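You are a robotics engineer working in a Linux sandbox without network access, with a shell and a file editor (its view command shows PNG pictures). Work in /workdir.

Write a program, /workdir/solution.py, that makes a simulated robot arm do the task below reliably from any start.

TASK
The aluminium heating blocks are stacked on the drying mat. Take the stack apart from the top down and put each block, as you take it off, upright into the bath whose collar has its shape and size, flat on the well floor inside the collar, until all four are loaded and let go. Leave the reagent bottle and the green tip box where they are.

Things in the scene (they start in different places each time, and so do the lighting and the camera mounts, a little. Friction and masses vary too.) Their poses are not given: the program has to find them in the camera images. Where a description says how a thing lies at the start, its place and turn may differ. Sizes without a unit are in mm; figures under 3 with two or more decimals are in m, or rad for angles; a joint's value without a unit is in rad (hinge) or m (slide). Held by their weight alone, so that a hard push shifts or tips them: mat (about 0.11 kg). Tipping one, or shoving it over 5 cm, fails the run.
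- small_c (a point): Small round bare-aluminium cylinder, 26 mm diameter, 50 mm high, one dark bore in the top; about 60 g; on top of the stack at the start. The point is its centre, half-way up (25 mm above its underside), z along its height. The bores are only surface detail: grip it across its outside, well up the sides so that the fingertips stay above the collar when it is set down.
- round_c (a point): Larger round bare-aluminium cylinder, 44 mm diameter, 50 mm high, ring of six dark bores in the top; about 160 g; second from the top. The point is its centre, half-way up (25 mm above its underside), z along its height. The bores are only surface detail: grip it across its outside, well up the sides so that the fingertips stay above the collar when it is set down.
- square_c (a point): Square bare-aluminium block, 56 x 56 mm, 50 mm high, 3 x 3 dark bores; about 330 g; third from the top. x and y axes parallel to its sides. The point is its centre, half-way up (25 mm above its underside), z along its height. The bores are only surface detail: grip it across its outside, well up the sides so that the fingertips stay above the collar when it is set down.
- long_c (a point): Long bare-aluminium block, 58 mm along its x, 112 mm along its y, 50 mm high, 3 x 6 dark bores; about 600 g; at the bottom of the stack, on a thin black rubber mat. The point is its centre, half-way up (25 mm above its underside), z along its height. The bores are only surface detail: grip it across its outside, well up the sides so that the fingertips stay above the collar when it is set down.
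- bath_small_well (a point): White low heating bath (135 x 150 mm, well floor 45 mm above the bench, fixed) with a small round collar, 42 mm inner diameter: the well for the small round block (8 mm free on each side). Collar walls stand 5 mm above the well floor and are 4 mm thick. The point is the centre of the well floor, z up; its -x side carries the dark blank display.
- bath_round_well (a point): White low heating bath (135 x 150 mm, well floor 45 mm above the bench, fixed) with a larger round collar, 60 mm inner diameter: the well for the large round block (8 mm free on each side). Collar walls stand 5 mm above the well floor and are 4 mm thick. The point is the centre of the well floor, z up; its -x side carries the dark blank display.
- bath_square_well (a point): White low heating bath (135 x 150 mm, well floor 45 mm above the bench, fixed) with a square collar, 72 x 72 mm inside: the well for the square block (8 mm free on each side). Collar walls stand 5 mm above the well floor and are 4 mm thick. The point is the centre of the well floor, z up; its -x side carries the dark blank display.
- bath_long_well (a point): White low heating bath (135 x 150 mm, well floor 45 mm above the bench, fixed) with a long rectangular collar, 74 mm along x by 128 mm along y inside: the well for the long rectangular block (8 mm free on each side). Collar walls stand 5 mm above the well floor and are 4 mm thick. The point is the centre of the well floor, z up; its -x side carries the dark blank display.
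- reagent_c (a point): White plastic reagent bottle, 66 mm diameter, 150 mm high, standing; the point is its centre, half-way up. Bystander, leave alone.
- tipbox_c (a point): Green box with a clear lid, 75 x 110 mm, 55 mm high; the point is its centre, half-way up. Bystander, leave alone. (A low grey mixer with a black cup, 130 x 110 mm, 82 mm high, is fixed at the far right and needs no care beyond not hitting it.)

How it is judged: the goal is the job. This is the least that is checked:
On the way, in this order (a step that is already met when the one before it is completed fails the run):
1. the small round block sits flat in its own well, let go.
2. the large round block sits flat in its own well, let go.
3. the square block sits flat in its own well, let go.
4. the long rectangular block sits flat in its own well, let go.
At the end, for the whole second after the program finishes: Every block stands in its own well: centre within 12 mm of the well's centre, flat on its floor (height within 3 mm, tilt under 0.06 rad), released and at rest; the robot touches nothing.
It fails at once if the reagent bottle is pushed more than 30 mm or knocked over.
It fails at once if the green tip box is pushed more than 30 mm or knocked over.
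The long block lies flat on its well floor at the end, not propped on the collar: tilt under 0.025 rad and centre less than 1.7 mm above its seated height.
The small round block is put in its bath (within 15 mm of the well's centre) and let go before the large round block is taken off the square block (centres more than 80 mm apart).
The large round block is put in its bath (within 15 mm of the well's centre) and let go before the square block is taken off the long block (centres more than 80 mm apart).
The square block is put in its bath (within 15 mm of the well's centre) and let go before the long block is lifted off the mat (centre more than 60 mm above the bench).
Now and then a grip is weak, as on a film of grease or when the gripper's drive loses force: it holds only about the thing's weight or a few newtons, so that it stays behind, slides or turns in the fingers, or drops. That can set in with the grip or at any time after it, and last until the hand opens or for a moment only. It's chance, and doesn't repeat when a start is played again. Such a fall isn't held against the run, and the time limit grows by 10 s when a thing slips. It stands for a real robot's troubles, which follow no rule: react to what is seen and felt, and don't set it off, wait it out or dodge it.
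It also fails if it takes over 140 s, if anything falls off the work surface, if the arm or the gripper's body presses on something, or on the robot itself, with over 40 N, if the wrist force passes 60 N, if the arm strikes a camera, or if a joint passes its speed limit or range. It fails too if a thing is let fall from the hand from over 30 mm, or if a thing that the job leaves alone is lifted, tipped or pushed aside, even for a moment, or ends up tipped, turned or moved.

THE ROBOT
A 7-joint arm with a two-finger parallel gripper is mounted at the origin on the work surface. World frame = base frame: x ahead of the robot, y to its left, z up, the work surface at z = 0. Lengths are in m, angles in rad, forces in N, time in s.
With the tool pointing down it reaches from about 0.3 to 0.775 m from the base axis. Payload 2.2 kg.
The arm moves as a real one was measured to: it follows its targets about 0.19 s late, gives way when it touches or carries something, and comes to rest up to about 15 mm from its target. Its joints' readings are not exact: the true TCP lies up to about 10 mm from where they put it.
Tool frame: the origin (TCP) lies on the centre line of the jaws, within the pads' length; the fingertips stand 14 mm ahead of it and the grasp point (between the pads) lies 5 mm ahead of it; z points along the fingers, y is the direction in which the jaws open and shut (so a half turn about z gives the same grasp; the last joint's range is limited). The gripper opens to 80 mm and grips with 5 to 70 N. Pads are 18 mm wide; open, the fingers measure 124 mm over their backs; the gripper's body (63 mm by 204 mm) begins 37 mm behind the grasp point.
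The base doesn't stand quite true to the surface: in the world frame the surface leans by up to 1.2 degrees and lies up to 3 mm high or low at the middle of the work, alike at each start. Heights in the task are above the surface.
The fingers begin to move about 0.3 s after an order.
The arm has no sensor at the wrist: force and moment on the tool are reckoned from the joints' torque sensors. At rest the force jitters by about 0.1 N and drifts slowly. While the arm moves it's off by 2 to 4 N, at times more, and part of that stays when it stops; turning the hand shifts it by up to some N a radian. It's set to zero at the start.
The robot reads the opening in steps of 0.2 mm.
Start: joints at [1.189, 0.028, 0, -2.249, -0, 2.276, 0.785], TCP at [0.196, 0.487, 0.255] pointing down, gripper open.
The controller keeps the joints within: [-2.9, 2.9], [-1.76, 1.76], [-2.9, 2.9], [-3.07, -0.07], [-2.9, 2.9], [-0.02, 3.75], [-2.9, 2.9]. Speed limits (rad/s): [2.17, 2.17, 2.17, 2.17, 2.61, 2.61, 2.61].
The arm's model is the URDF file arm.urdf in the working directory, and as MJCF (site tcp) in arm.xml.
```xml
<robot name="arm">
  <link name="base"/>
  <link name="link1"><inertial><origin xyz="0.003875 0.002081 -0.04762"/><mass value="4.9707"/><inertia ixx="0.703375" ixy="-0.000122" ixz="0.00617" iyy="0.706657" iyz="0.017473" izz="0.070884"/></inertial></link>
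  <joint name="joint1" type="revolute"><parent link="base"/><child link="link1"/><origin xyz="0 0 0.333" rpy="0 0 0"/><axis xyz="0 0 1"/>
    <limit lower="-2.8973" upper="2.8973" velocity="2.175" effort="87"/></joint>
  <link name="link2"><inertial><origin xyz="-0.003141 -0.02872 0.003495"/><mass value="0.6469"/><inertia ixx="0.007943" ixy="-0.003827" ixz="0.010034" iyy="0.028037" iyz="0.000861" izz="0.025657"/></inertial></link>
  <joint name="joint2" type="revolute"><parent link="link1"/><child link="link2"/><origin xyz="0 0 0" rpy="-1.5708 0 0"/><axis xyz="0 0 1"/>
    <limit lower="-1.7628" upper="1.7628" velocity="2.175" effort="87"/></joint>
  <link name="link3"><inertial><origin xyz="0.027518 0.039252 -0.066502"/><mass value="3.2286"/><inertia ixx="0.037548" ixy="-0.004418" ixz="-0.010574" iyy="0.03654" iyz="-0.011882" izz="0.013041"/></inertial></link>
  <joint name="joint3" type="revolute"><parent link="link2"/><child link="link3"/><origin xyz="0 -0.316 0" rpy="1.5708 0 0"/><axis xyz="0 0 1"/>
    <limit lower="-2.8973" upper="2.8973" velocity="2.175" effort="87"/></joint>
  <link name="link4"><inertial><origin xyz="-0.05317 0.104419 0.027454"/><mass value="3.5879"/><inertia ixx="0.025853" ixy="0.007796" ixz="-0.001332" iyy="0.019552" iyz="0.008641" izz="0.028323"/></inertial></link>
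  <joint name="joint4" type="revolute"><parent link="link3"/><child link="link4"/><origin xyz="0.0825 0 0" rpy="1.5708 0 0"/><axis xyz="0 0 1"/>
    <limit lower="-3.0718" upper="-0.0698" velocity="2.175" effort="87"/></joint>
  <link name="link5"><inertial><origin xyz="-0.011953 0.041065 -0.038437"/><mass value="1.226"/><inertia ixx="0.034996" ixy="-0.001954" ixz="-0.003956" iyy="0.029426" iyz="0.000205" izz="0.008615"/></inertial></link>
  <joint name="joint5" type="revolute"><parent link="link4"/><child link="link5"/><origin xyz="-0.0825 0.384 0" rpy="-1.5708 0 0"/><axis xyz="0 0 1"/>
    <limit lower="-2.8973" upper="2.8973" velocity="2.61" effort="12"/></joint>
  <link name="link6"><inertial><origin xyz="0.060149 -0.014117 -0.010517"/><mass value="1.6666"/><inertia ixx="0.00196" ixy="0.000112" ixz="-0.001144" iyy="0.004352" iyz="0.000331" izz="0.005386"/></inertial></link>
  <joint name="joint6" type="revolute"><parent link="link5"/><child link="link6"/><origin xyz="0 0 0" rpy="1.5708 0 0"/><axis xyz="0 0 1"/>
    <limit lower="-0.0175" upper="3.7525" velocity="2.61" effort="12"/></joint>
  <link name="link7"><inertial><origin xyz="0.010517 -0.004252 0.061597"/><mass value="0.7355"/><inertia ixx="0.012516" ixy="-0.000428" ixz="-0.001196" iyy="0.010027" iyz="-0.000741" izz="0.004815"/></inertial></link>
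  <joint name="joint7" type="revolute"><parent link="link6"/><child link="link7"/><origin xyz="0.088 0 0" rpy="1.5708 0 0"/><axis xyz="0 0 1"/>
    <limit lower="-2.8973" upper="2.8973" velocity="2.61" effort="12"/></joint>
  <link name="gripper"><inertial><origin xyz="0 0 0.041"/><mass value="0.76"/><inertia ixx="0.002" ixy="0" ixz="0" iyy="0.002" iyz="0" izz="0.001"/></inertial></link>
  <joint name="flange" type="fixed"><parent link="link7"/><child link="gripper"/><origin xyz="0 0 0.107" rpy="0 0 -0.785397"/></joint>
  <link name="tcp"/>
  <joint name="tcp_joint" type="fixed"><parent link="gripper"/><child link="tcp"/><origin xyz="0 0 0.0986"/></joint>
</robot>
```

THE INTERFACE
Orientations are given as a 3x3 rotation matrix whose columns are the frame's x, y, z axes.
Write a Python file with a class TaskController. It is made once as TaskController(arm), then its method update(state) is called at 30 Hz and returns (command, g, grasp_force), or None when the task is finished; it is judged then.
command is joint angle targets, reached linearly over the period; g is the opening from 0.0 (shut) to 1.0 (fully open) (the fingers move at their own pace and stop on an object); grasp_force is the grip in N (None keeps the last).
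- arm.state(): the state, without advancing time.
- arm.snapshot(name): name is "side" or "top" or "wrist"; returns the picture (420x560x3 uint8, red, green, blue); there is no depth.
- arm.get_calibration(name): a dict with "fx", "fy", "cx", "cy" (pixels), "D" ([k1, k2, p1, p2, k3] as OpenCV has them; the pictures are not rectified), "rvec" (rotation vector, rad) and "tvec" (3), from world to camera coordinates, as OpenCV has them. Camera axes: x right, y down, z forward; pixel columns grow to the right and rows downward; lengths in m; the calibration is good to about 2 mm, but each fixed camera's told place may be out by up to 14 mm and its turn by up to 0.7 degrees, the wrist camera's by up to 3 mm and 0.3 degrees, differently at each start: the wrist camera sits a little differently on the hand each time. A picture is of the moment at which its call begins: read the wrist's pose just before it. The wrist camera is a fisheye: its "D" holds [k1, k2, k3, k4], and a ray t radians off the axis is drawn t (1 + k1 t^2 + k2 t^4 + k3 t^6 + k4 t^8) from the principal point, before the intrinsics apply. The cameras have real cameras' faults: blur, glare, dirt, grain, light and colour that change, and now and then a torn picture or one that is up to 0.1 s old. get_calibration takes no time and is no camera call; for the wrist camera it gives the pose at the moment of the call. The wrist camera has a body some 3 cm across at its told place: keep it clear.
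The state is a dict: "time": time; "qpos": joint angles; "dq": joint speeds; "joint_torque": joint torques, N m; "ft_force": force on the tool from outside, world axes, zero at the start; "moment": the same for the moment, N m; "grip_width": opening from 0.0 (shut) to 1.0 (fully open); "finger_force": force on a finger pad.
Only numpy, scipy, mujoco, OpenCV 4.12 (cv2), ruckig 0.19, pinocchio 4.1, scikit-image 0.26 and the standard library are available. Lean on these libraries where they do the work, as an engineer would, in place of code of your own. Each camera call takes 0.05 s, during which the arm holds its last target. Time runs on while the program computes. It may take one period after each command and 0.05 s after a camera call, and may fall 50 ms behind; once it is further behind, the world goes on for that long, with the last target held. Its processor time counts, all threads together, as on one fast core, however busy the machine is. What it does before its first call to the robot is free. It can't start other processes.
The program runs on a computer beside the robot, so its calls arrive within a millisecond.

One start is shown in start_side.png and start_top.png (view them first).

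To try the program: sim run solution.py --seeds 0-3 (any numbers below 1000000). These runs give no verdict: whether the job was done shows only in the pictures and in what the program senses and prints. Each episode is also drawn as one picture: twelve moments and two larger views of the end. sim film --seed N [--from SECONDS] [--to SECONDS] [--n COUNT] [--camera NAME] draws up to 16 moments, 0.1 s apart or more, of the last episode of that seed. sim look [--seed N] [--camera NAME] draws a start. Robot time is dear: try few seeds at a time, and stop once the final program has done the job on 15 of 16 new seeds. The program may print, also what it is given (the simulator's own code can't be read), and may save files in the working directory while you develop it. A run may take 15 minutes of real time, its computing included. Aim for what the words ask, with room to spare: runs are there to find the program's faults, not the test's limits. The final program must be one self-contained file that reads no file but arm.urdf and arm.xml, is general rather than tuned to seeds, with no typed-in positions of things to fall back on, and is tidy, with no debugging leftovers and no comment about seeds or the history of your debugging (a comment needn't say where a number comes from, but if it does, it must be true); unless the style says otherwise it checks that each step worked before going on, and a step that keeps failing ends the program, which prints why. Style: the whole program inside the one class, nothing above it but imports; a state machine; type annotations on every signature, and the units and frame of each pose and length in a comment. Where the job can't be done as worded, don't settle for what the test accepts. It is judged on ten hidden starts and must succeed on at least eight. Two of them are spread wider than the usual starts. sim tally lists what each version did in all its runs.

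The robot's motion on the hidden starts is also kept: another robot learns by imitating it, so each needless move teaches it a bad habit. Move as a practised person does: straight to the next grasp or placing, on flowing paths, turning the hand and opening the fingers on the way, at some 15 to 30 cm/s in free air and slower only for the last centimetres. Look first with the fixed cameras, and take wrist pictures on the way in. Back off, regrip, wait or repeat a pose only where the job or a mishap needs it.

View /workdir/start_side.png

View /workdir/start_top.png

```bash
cd /workdir; ls -la; cat arm.xml; sim --help; sim run --help; sim look --help; sim film --help; nproc; python -V; python -c "import matplotlib"
```

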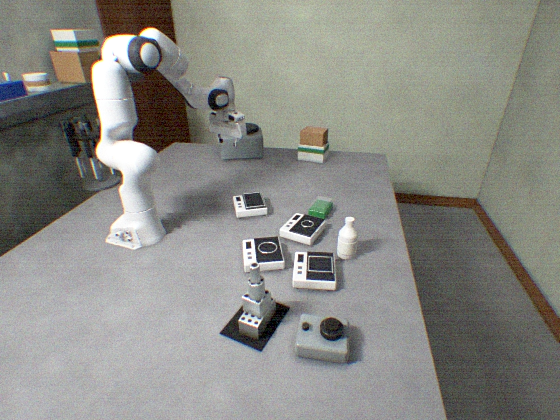

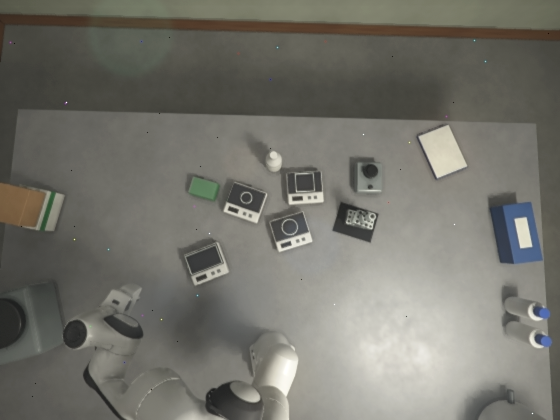

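```text
total 696
drwxr-xr-x  3 agent agent   4096 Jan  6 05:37 .
drwxr-xr-x 23 root  root    4096 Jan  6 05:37 ..
-rw-r--r--  1 agent agent   3571 Jan  1  1970 arm.urdf
-rw-r--r--  1 agent agent   2541 Jan  1  1970 arm.xml
drwxr-xr-x  2 agent agent   4096 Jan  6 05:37 pics
-rw-r--r--  1 agent agent 462745 Jan  1  1970 start_side.png
-rw-r--r--  1 agent agent 228931 Jan  1  1970 start_top.png
<mujoco model="arm">
  <compiler angle="radian" eulerseq="XYZ"/>
  <worldbody>
    <body name="link1" pos="0 0 0.333" euler="0 0 0">
      <joint name="joint1" axis="0 0 1" range="-2.8973 2.8973" armature="0.254"/>
      <inertial pos="0.003875 0.002081 -0.04762" mass="4.9707" fullinertia="0.703375 0.706657 0.070884 -0.000122 0.00617 0.017473"/>
      <body name="link2" pos="0 0 0" euler="-1.5708 0 0">
        <joint name="joint2" axis="0 0 1" range="-1.7628 1.7628" armature="0.169"/>
        <inertial pos="-0.003141 -0.02872 0.003495" mass="0.6469" fullinertia="0.007943 0.028037 0.025657 -0.003827 0.010034 0.000861"/>
        <body name="link3" pos="0 -0.316 0" euler="1.5708 0 0">
          <joint name="joint3" axis="0 0 1" range="-2.8973 2.8973" armature="0.118"/>
          <inertial pos="0.027518 0.039252 -0.066502" mass="3.2286" fullinertia="0.037548 0.03654 0.013041 -0.004418 -0.010574 -0.011882"/>
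          <body name="link4" pos="0.0825 0 0" euler="1.5708 0 0">
            <joint name="joint4" axis="0 0 1" range="-3.0718 -0.0698" armature="0.106"/>
            <inertial pos="-0.05317 0.104419 0.027454" mass="3.5879" fullinertia="0.025853 0.019552 0.028323 0.007796 -0.001332 0.008641"/>
            <body name="link5" pos="-0.0825 0.384 0" euler="-1.5708 0 0">
              <joint name="joint5" axis="0 0 1" range="-2.8973 2.8973" armature="0.0643"/>
              <inertial pos="-0.011953 0.041065 -0.038437" mass="1.226" fullinertia="0.034996 0.029426 0.008615 -0.001954 -0.003956 0.000205"/>
              <body name="link6" pos="0 0 0" euler="1.5708 0 0">
                <joint name="joint6" axis="0 0 1" range="-0.0175 3.7525" armature="0.0464"/>
                <inertial pos="0.060149 -0.014117 -0.010517" mass="1.6666" fullinertia="0.00196 0.004352 0.005386 0.000112 -0.001144 0.000331"/>
                <body name="link7" pos="0.088 0 0" euler="1.5708 0 0">
                  <joint name="joint7" axis="0 0 1" range="-2.8973 2.8973" armature="0.0324"/>
                  <inertial pos="0.010517 -0.004252 0.061597" mass="0.7355" fullinertia="0.012516 0.010027 0.004815 -0.000428 -0.001196 -0.000741"/>
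                  <body name="gripper" pos="0 0 0.107" euler="0 0 -0.785397">
                    <inertial pos="0 0 0.041" mass="0.76" diaginertia="0.002 0.002 0.001"/>
                    <site name="tcp" pos="0 0 0.0986"/>
                  </body>
                </body>
              </body>
            </body>
          </body>
        </body>
      </body>
    </body>
  </worldbody>
</mujoco>usage: sim [-h] {run,look,film,tally} ...

positional arguments:
  {run,look,film,tally}

options:
  -h, --help            show this help message and exit
usage: sim run [-h] [--seeds SEEDS] [--film] program

positional arguments:
  program

options:
  -h, --help     show this help message and exit
  --seeds SEEDS
  --film
usage: sim look [-h] [--seed SEED] [--camera CAMERA]

options:
  -h, --help       show this help message and exit
  --seed SEED
  --camera CAMERA
usage: sim film [-h] [--seed SEED] [--from START] [--to STOP] [--n N]
                [--camera CAMERA]

options:
  -h, --help       show this help message and exit
  --seed SEED
  --from START
  --to STOP
  --n N
  --camera CAMERA
4
Python 3.13.15
Traceback (most recent call last):
  File "<string>", line 1, in <module>
    import matplotlib
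ModuleNotFoundError: No module named 'matplotlib'
```

```bash
cd /workdir; mkdir -p dev data; for s in 0 1 2 3; do sim look --seed $s; done; sim look --seed 0 --camera wrist; ls pics; sim tally
```

```text
picture: /workdir/pics/look_1.png
picture: /workdir/pics/look_2.png
picture: /workdir/pics/look_3.png
picture: /workdir/pics/look_4.png
picture: /workdir/pics/look_5.png
look_1.png
look_2.png
look_3.png
look_4.png
look_5.png
no runs yet
```

View /workdir/pics/look_2.png

View /workdir/pics/look_5.png

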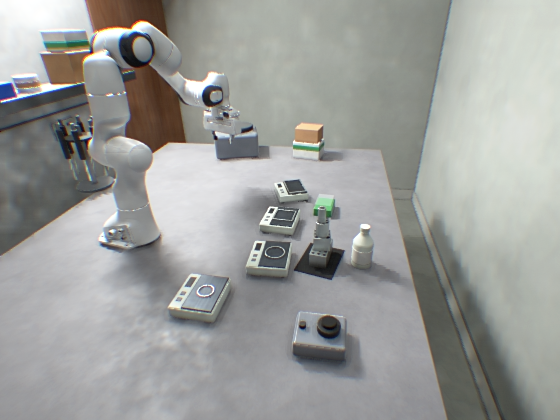

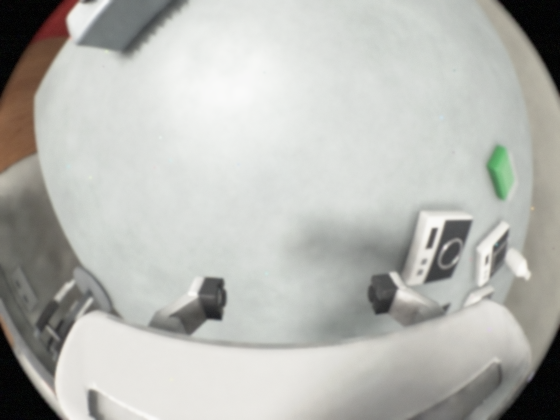

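```bash
cd /workdir; cat > dev/grab.py <<'E'
import numpy as np, pickle, time, os
class TaskController:
    def __init__(s, arm): s.arm=arm
    def update(s, st):
        d={'state':st}
        for c in ('top','side','wrist'):
            d[c]=dict(cal=s.arm.get_calibration(c), im=[s.arm.snapshot(c) for _ in range(3 if c!='wrist' else 1)])
        f='data/g_%d.pkl'%time.time_ns()
        pickle.dump(d,open(f,'wb')); print('FILE',f)
        return None
E
time sim run dev/grab.py --seeds 0-3; ls data
```

```text
seed 0: ran (1.65 s)
  peaks (forces smoothed over 0.04 s; joint_speed as a share of its limit): {'wrist_N': 0.06, 'joint_speed': 0.0}
  printed:
    FILE data/g_1799214661337499771.pkl
seed 1: ran (1.65 s)
  peaks (forces smoothed over 0.04 s; joint_speed as a share of its limit): {'wrist_N': 0.06, 'joint_speed': 0.0}
  printed:
    FILE data/g_1799214661430606875.pkl
seed 2: ran (1.65 s)
  peaks (forces smoothed over 0.04 s; joint_speed as a share of its limit): {'wrist_N': 0.06, 'joint_speed': 0.0}
  printed:
    FILE data/g_1799214661269499415.pkl
seed 3: ran (1.65 s)
  peaks (forces smoothed over 0.04 s; joint_speed as a share of its limit): {'wrist_N': 0.06, 'joint_speed': 0.0}
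  printed:
    FILE data/g_1799214661163429801.pkl
4 run
g_1799214661163429801.pkl
g_1799214661269499415.pkl
g_1799214661337499771.pkl
g_1799214661430606875.pkl

real	0m5.093s
user	0m0.031s
sys	0m0.010s
```

```bash
cd /workdir; cat > dev/ren.py <<'E'
import sys,re,os
seed=None
for l in sys.stdin:
    m=re.match(r'seed (\d+)',l)
    if m: seed=int(m[1])
    m=re.search(r'FILE (\S+)',l)
    if m: os.rename(m[1],f'data/{sys.argv[1]}{seed}.pkl')
    else: print(l,end='')
E
mv data/g_1799214661337499771.pkl data/s0.pkl; mv data/g_1799214661430606875.pkl data/s1.pkl; mv data/g_1799214661269499415.pkl data/s2.pkl; mv data/g_1799214661163429801.pkl data/s3.pkl
sim run dev/grab.py --seeds 4-23 | python dev/ren.py s | tail -1
cat > /tmp/a.py <<'E'
import pickle,numpy as np,cv2
np.set_printoptions(precision=4,suppress=True,linewidth=150)
for s in range(4):
    d=pickle.load(open(f'data/s{s}.pkl','rb'))
    if s==0: print(d['state'])
    for c in('top','side','wrist'):
        k=d[c]['cal'];R=cv2.Rodrigues(np.array(k['rvec']))[0]
        print(s,c,[round(k[x],1) for x in('fx','fy','cx','cy')],np.array(k['D']),-R.T@k['tvec'],R[2],R[0])
T=[]
for s in range(24):
    d=pickle.load(open(f'data/s{s}.pkl','rb'));k=d['top']['cal']
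    X,Y=np.meshgrid(np.arange(.9,.1,-.002),np.arange(.6,-.6,-.002),indexing='ij')
    P=np.stack([X,Y,X*0+.045],-1).reshape(-1,3)
    uv=cv2.projectPoints(P,np.array(k['rvec']),np.array(k['tvec']),np.array([[k['fx'],0,k['cx']],[0,k['fy'],k['cy']],[0,0,1]]),np.array(k['D']))[0].reshape(*X.shape,2).astype('f4')
    im=cv2.remap(d['top']['im'][0],uv,None,cv2.INTER_CUBIC)[...,::-1].copy();cv2.putText(im,str(s),(5,20),0,.7,(0,0,255),2);T.append(im)
for j in range(2):cv2.imwrite(f'pics/t{j}.png',np.vstack([np.hstack(T[j*12+i*3:j*12+i*3+3]) for i in range(4)]))
E
python /tmp/a.py
```

View /workdir/pics/t0.png

View /workdir/pics/t1.png

```text
20 run
{'time': 0.0, 'qpos': array([ 1.1889,  0.0292,  0.0001, -2.2497, -0.    ,  2.2764,  0.7854]), 'dq': array([-0.0006, -0.0004, -0.0003,  0.0006,  0.0008,  0.0008,  0.    ]), 'joint_torque': array([  0.1616, -29.7887,   0.2178,  20.9633,   0.4616,   2.3363,   0.0753]), 'ft_force': array([0., 0., 0.]), 'moment': array([-0.0022, -0.0014, -0.0033]), 'finger_force': 0.0, 'grip_width': 1.0007453416149068}
0 top [305.6, 305.6, 277.6, 214.5] [0. 0. 0. 0. 0.] [ 0.4382 -0.0254  1.2734] [ 0.1097  0.0062 -0.9939] [-0.013  -0.9999 -0.0077]
0 side [334.5, 334.5, 281.9, 215.5] [0. 0. 0. 0. 0.] [ 0.7367 -0.9993  0.6818] [-0.1566  0.8638 -0.4788] [0.9823 0.1867 0.0156]
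0 wrist [223.5, 224.2, 279.5, 209.5] [-0.0314 -0.0143  0.      0.    ] [0.2148 0.5614 0.3321] [-0.1358 -0.3352 -0.9323] [ 0.9274 -0.374  -0.0006]
1 top [305.6, 305.6, 277.6, 214.5] [0. 0. 0. 0. 0.] [ 0.4106 -0.0119  1.2879] [ 0.1198  0.0149 -0.9927] [-0.0197 -0.9997 -0.0173]
1 side [334.5, 334.5, 281.9, 215.5] [0. 0. 0. 0. 0.] [ 0.7363 -0.9859  0.6973] [-0.1526  0.8553 -0.4952] [ 0.9859  0.1666 -0.0161]
1 wrist [223.5, 224.2, 279.5, 209.5] [-0.0314 -0.0143  0.      0.    ] [0.2148 0.5614 0.3321] [-0.1358 -0.3352 -0.9323] [ 0.9274 -0.374  -0.0006]
2 top [305.6, 305.6, 277.6, 214.5] [0. 0. 0. 0. 0.] [0.4289 0.0011 1.3025] [ 0.1185 -0.0138 -0.9929] [ 0.0131 -0.9998  0.0154]
2 side [334.5, 334.5, 281.9, 215.5] [0. 0. 0. 0. 0.] [ 0.7346 -0.9773  0.7205] [-0.1395  0.8451 -0.5162] [0.9832 0.1801 0.0291]
2 wrist [223.5, 224.2, 279.5, 209.5] [-0.0314 -0.0143  0.      0.    ] [0.2148 0.5614 0.3321] [-0.1358 -0.3352 -0.9323] [ 0.9274 -0.374  -0.0006]
3 top [305.6, 305.6, 277.6, 214.5] [0. 0. 0. 0. 0.] [ 0.4411 -0.0152  1.3017] [ 0.0848  0.0146 -0.9963] [ 0.0238 -0.9996 -0.0126]
3 side [334.5, 334.5, 281.9, 215.5] [0. 0. 0. 0. 0.] [ 0.716  -0.9678  0.6863] [-0.1471  0.8569 -0.494 ] [0.9834 0.1805 0.0204]
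3 wrist [223.5, 224.2, 279.5, 209.5] [-0.0314 -0.0143  0.      0.    ] [0.2148 0.5614 0.3321] [-0.1358 -0.3352 -0.9323] [ 0.9274 -0.374  -0.0006]
```

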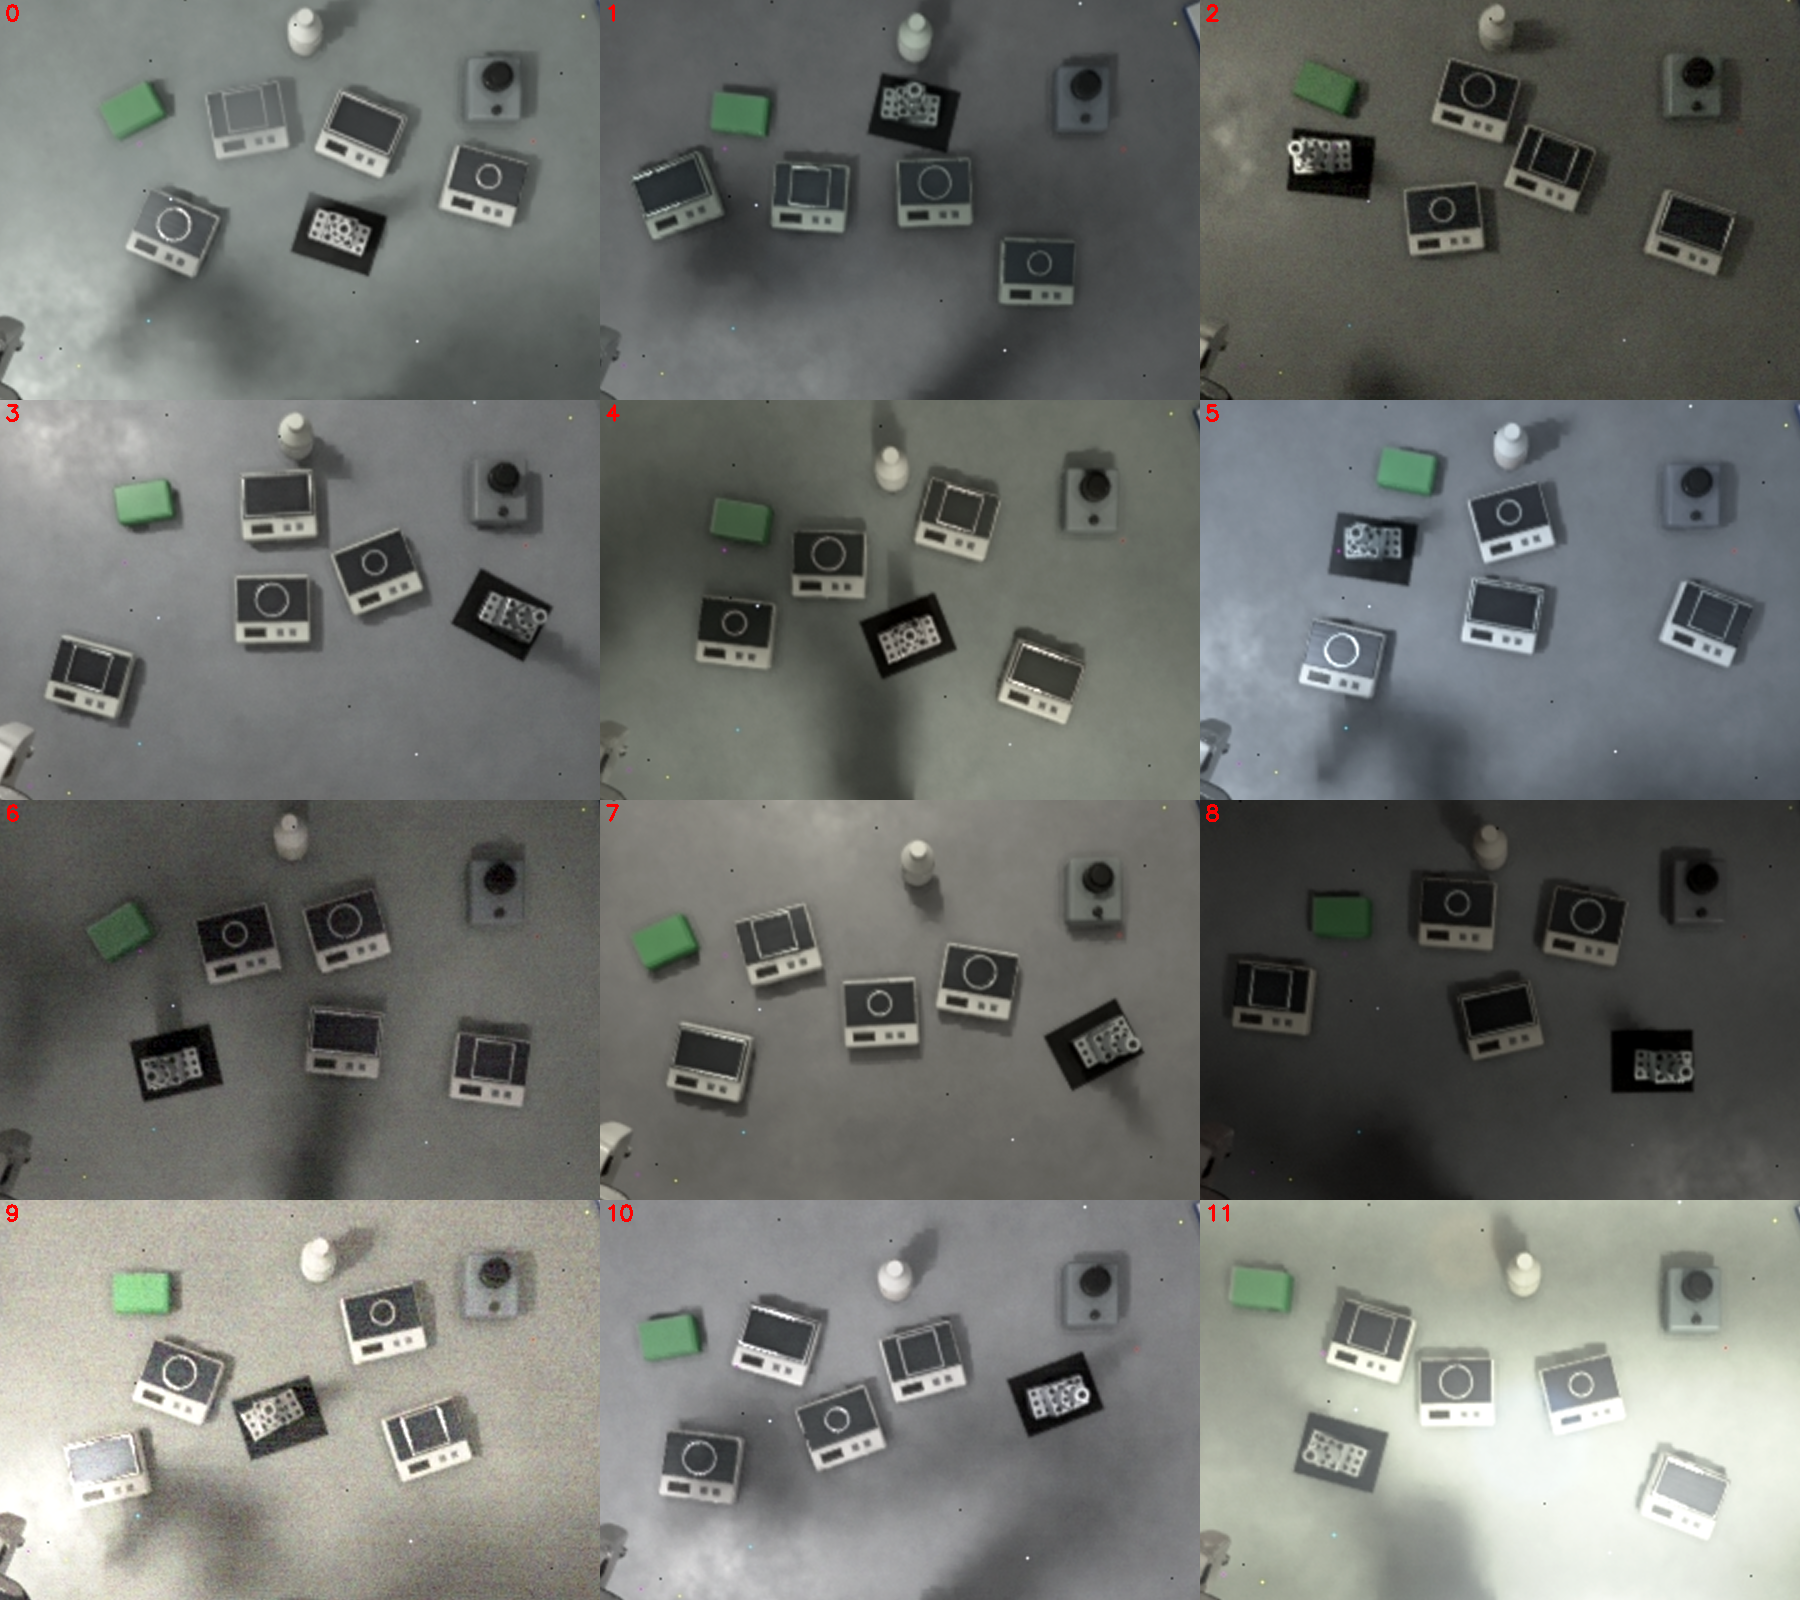

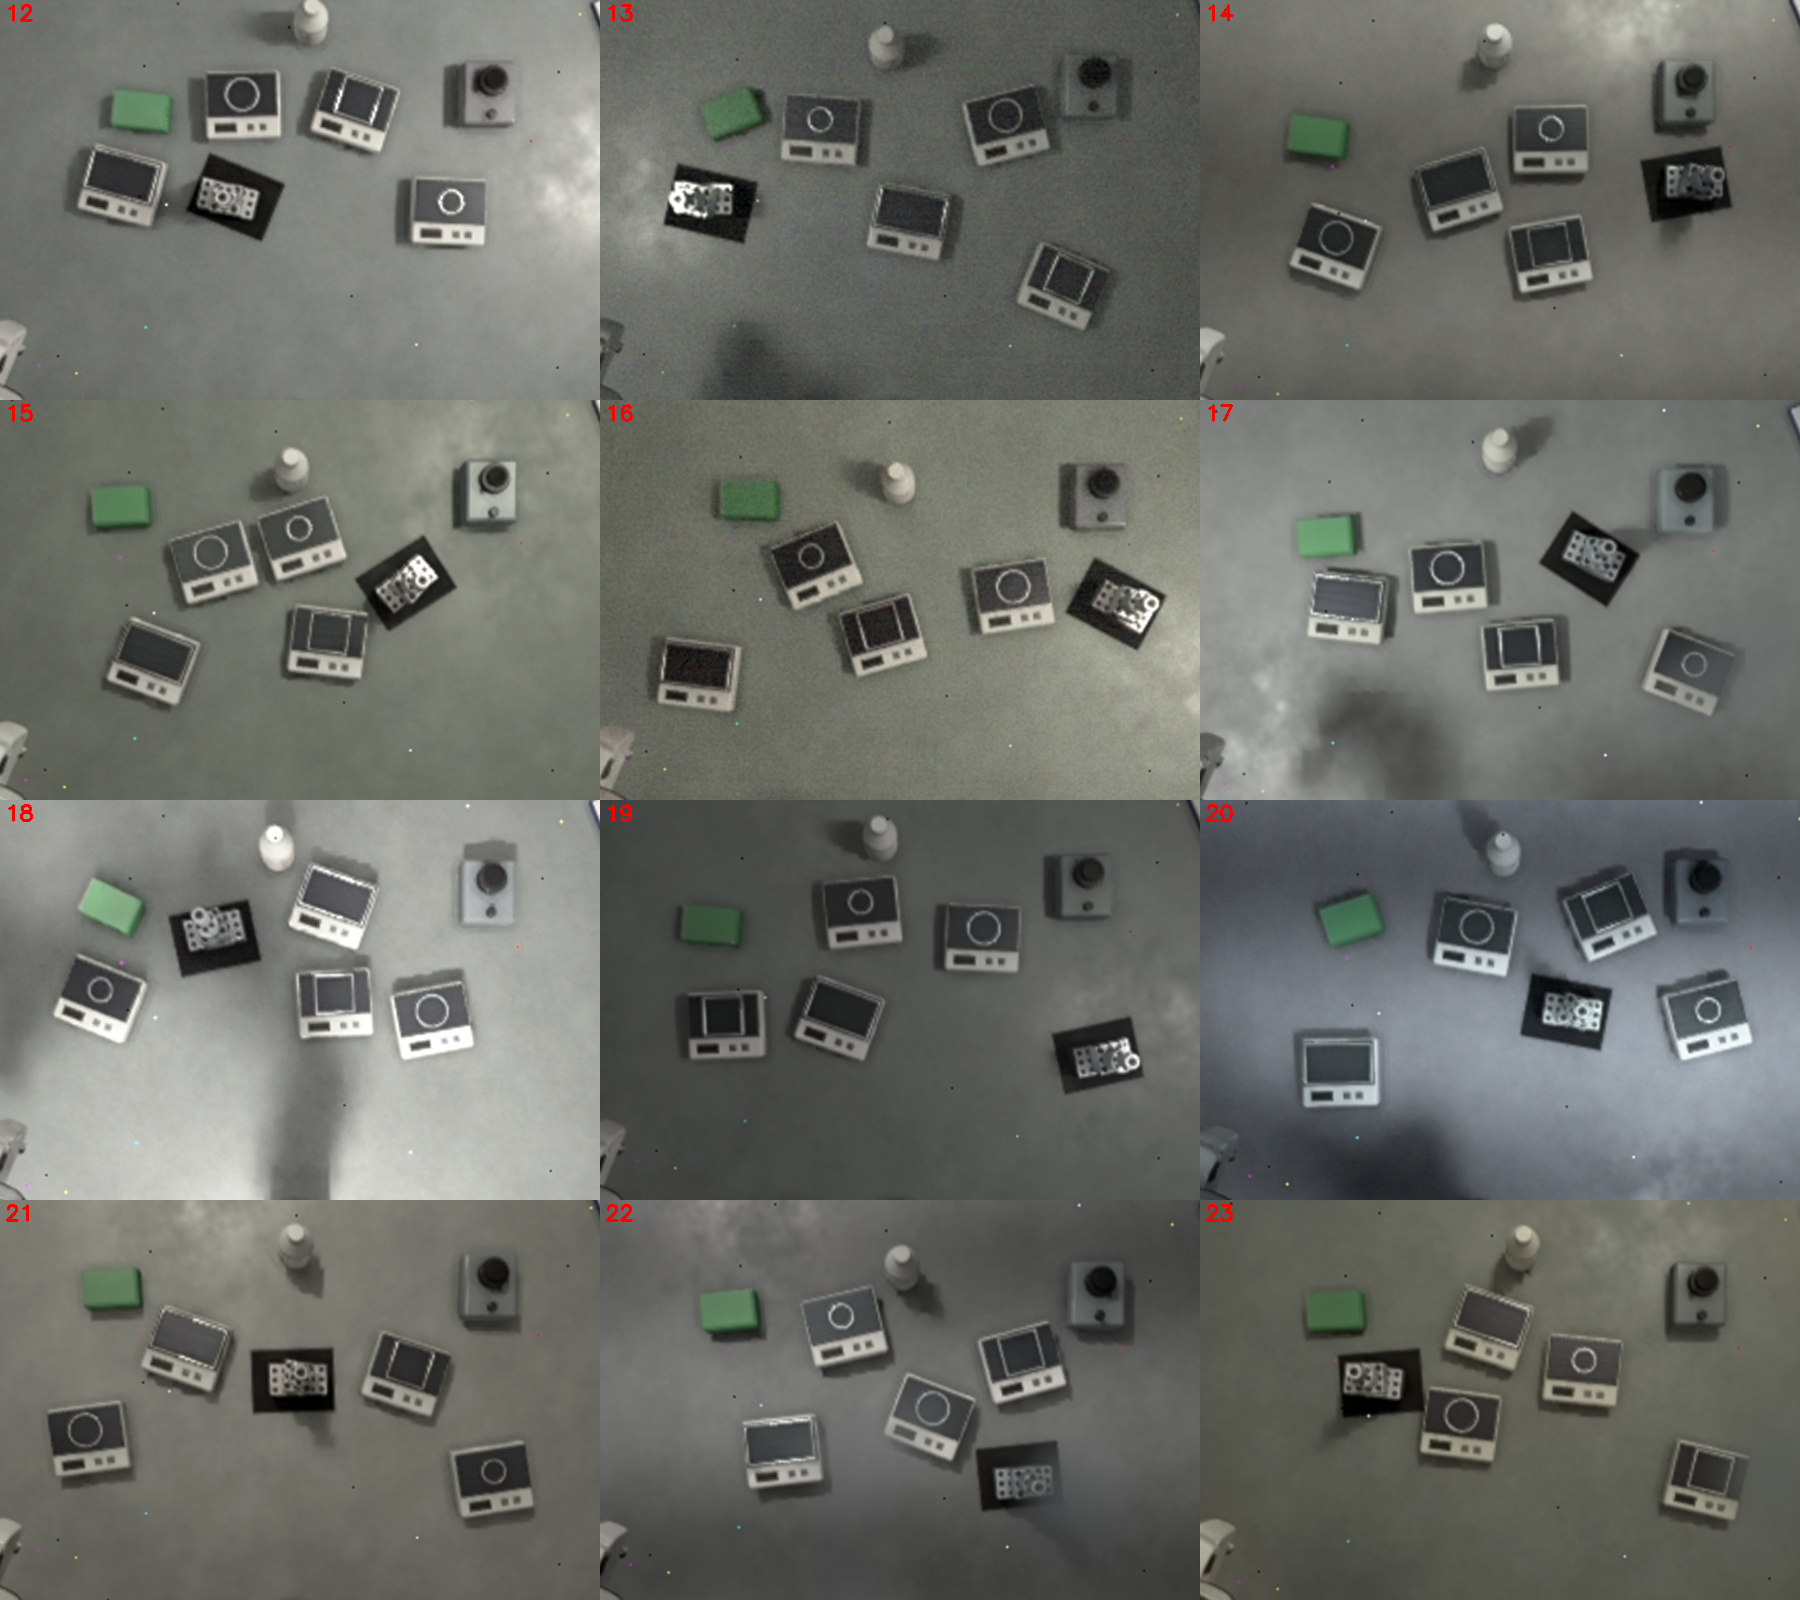

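```bash
cd /workdir; cat > dev/explore.py <<'E'
import numpy as np, pickle, time, mujoco, cv2
from scipy.spatial.transform import Rotation as Ro
class TaskController:
    def __init__(s, arm):
        s.arm=arm; s.m=mujoco.MjModel.from_xml_path('arm.xml'); s.d=mujoco.MjData(s.m); s.gen=s.run(); s.log=[]; s.ims=[]
    def fk(s,q):
        s.d.qpos[:]=q; mujoco.mj_kinematics(s.m,s.d); mujoco.mj_comPos(s.m,s.d)
        return s.d.site_xpos[0].copy(), s.d.site_xmat[0].reshape(3,3).copy()
    def ik(s,p,yaw,q):
        R=Ro.from_euler('xz',[np.pi,yaw]).as_matrix(); q=q.copy()
        for _ in range(5):
            a,B=s.fk(q); J=np.zeros((7,7)); mujoco.mj_jacSite(s.m,s.d,J[:3],J[3:6],0); J[6,2]=1
            q+=np.linalg.solve(J,np.r_[p-a,Ro.from_matrix(R@B.T).as_rotvec(),-q[2]])
        return q
    def snap(s,c):
        st=s.arm.state(); s.ims.append(dict(cam=c,st=st,cal=s.arm.get_calibration(c),im=s.arm.snapshot(c)))
    def run(s):
        q=s.st['qpos'].copy(); p,R=s.fk(q); x=np.r_[p,np.arctan2(R[1,0],R[0,0])]
        h=np.pi/2
        for w,T in [((.37,.36,.13,h),1.5),((.5,0,.13,h),2),((.575,-.2,.13,h),1.5),((.65,0,.2,h),1.5),((.47,-.40,.30,1.1),2.5),((.47,-.40,.24,1.1),1),((.47,-.395,.24,1.1),.5),((.47,-.395,.245,1.1),.5)]:
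            w=np.array(w); n=int(T*30)
            for i in range(1,n+25):
                u=min(i/n,1); y=x+(w-x)*(10*u**3-15*u**4+6*u**5); q=s.ik(y[:3],y[3],q); yield q
            x=w; s.snap('wrist')
        s.snap('side');s.snap('top')
    def update(s, st):
        s.st=st; q=next(s.gen,None)
        if q is None:
            f='data/g_%d.pkl'%time.time_ns(); pickle.dump(dict(log=s.log,ims=s.ims),open(f,'wb')); print('FILE',f); return None
        s.log.append((st,q)); return q,1.0,None
E
sim run dev/explore.py --seeds 3 | python dev/ren.py e
cat > dev/plot.py <<'E'
import numpy as np,cv2
def plot(t,panels,f,W=1600,H=230):
    out=[];C=[(0,0,220),(0,150,0),(220,0,0),(0,160,200),(200,0,200),(160,160,0),(0,0,0)]
    t=np.array(t)
    for name,Y in panels:
        Y=np.array(Y,float).reshape(len(t),-1);im=np.full((H,W,3),255,'u1');lo,hi=np.nanmin(Y),np.nanmax(Y)+1e-9
        fx=lambda t:60+(t-T0)/(T1-T0)*(W-70);T0,T1=t[0],t[-1];fy=lambda y:H-15-(y-lo)/(hi-lo)*(H-30)
        for v in np.linspace(lo,hi,5):cv2.line(im,(60,int(fy(v))),(W,int(fy(v))),(225,)*3);cv2.putText(im,'%.3g'%v,(0,int(fy(v))),0,.4,(0,0,0))
        if lo<0<hi:cv2.line(im,(60,int(fy(0))),(W,int(fy(0))),(120,)*3)
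        for v in range(int(T0)+1,int(T1)+1):cv2.line(im,(int(fx(v)),0),(int(fx(v)),H),(225,)*3);cv2.putText(im,str(v),(int(fx(v)),H-2),0,.4,(0,0,0))
        for j in range(Y.shape[1]):cv2.polylines(im,[np.c_[fx(t),fy(Y[:,j])].astype('i4')],False,C[j%7],1,cv2.LINE_AA)
        cv2.putText(im,name,(70,14),0,.5,(0,0,0));out.append(im)
    cv2.imwrite(f,np.vstack(out))
E
cat > /tmp/a.py <<'E'
import pickle,numpy as np,cv2,sys
sys.path.insert(0,'dev');from plot import plot;from explore import *
np.set_printoptions(precision=4,suppress=True,linewidth=150)
d=pickle.load(open('data/e3.pkl','rb'));c=TaskController(None)
L=d['log'];t=[l[0]['time'] for l in L];q=np.array([l[0]['qpos'] for l in L]);qc=np.array([l[1] for l in L])
p=np.array([c.fk(x)[0] for x in q]);pc=np.array([c.fk(x)[0] for x in qc])
t=np.array(t);dl=lambda A:np.array([np.interp(t-.19-1/30,t,a) for a in A.T]).T
plot(t,[('p',np.c_[p,pc]),('err delayed mm',1e3*(p-dl(pc))),('qerr delayed mrad',1e3*(q-dl(qc))),('dq',[l[0]['dq'] for l in L]),('F',[l[0]['ft_force'] for l in L])],'pics/p.png')
I=[i['im'][...,::-1] for i in d['ims']]
cv2.imwrite('pics/w.png',cv2.resize(np.vstack([np.hstack(I[:2]),np.hstack(I[2:4]),np.hstack(I[4:6])]),None,fx=1.6,fy=1.6,interpolation=cv2.INTER_CUBIC))
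for i in d['ims'][:6]:
    k=i['cal'];R=cv2.Rodrigues(np.array(k['rvec']))[0];p,B=c.fk(i['st']['qpos']);print(B.T@(-R.T@k['tvec']-p),(B.T@R.T).ravel())
E
python /tmp/a.py
```

View /workdir/pics/w.png

View /workdir/pics/p.png

```text
seed 3: ran (19.2 s)
  peaks (forces smoothed over 0.04 s; joint_speed as a share of its limit): {'wrist_N': 1.09, 'joint_speed': 0.38}
  printed:
seed 3 drawn, picture: /workdir/pics/film_25_3.png
1 run
[ 0.0764 -0.0098 -0.0788] [-0.0015 -0.9332 -0.3593  1.     -0.0012 -0.0011  0.0006 -0.3593  0.9332]
[ 0.0764 -0.0098 -0.0787] [-0.0015 -0.9332 -0.3593  1.     -0.0012 -0.0011  0.0006 -0.3593  0.9332]
[ 0.0763 -0.0098 -0.0787] [-0.0015 -0.9332 -0.3593  1.     -0.0012 -0.0011  0.0006 -0.3593  0.9332]
[ 0.0764 -0.0098 -0.0788] [-0.0015 -0.9332 -0.3593  1.     -0.0012 -0.0011  0.0006 -0.3593  0.9332]
[ 0.0764 -0.0098 -0.0788] [-0.0015 -0.9332 -0.3593  1.     -0.0012 -0.0011  0.0006 -0.3593  0.9332]
[ 0.0764 -0.0098 -0.0787] [-0.0015 -0.9332 -0.3593  1.     -0.0012 -0.0011  0.0006 -0.3593  0.9332]
```

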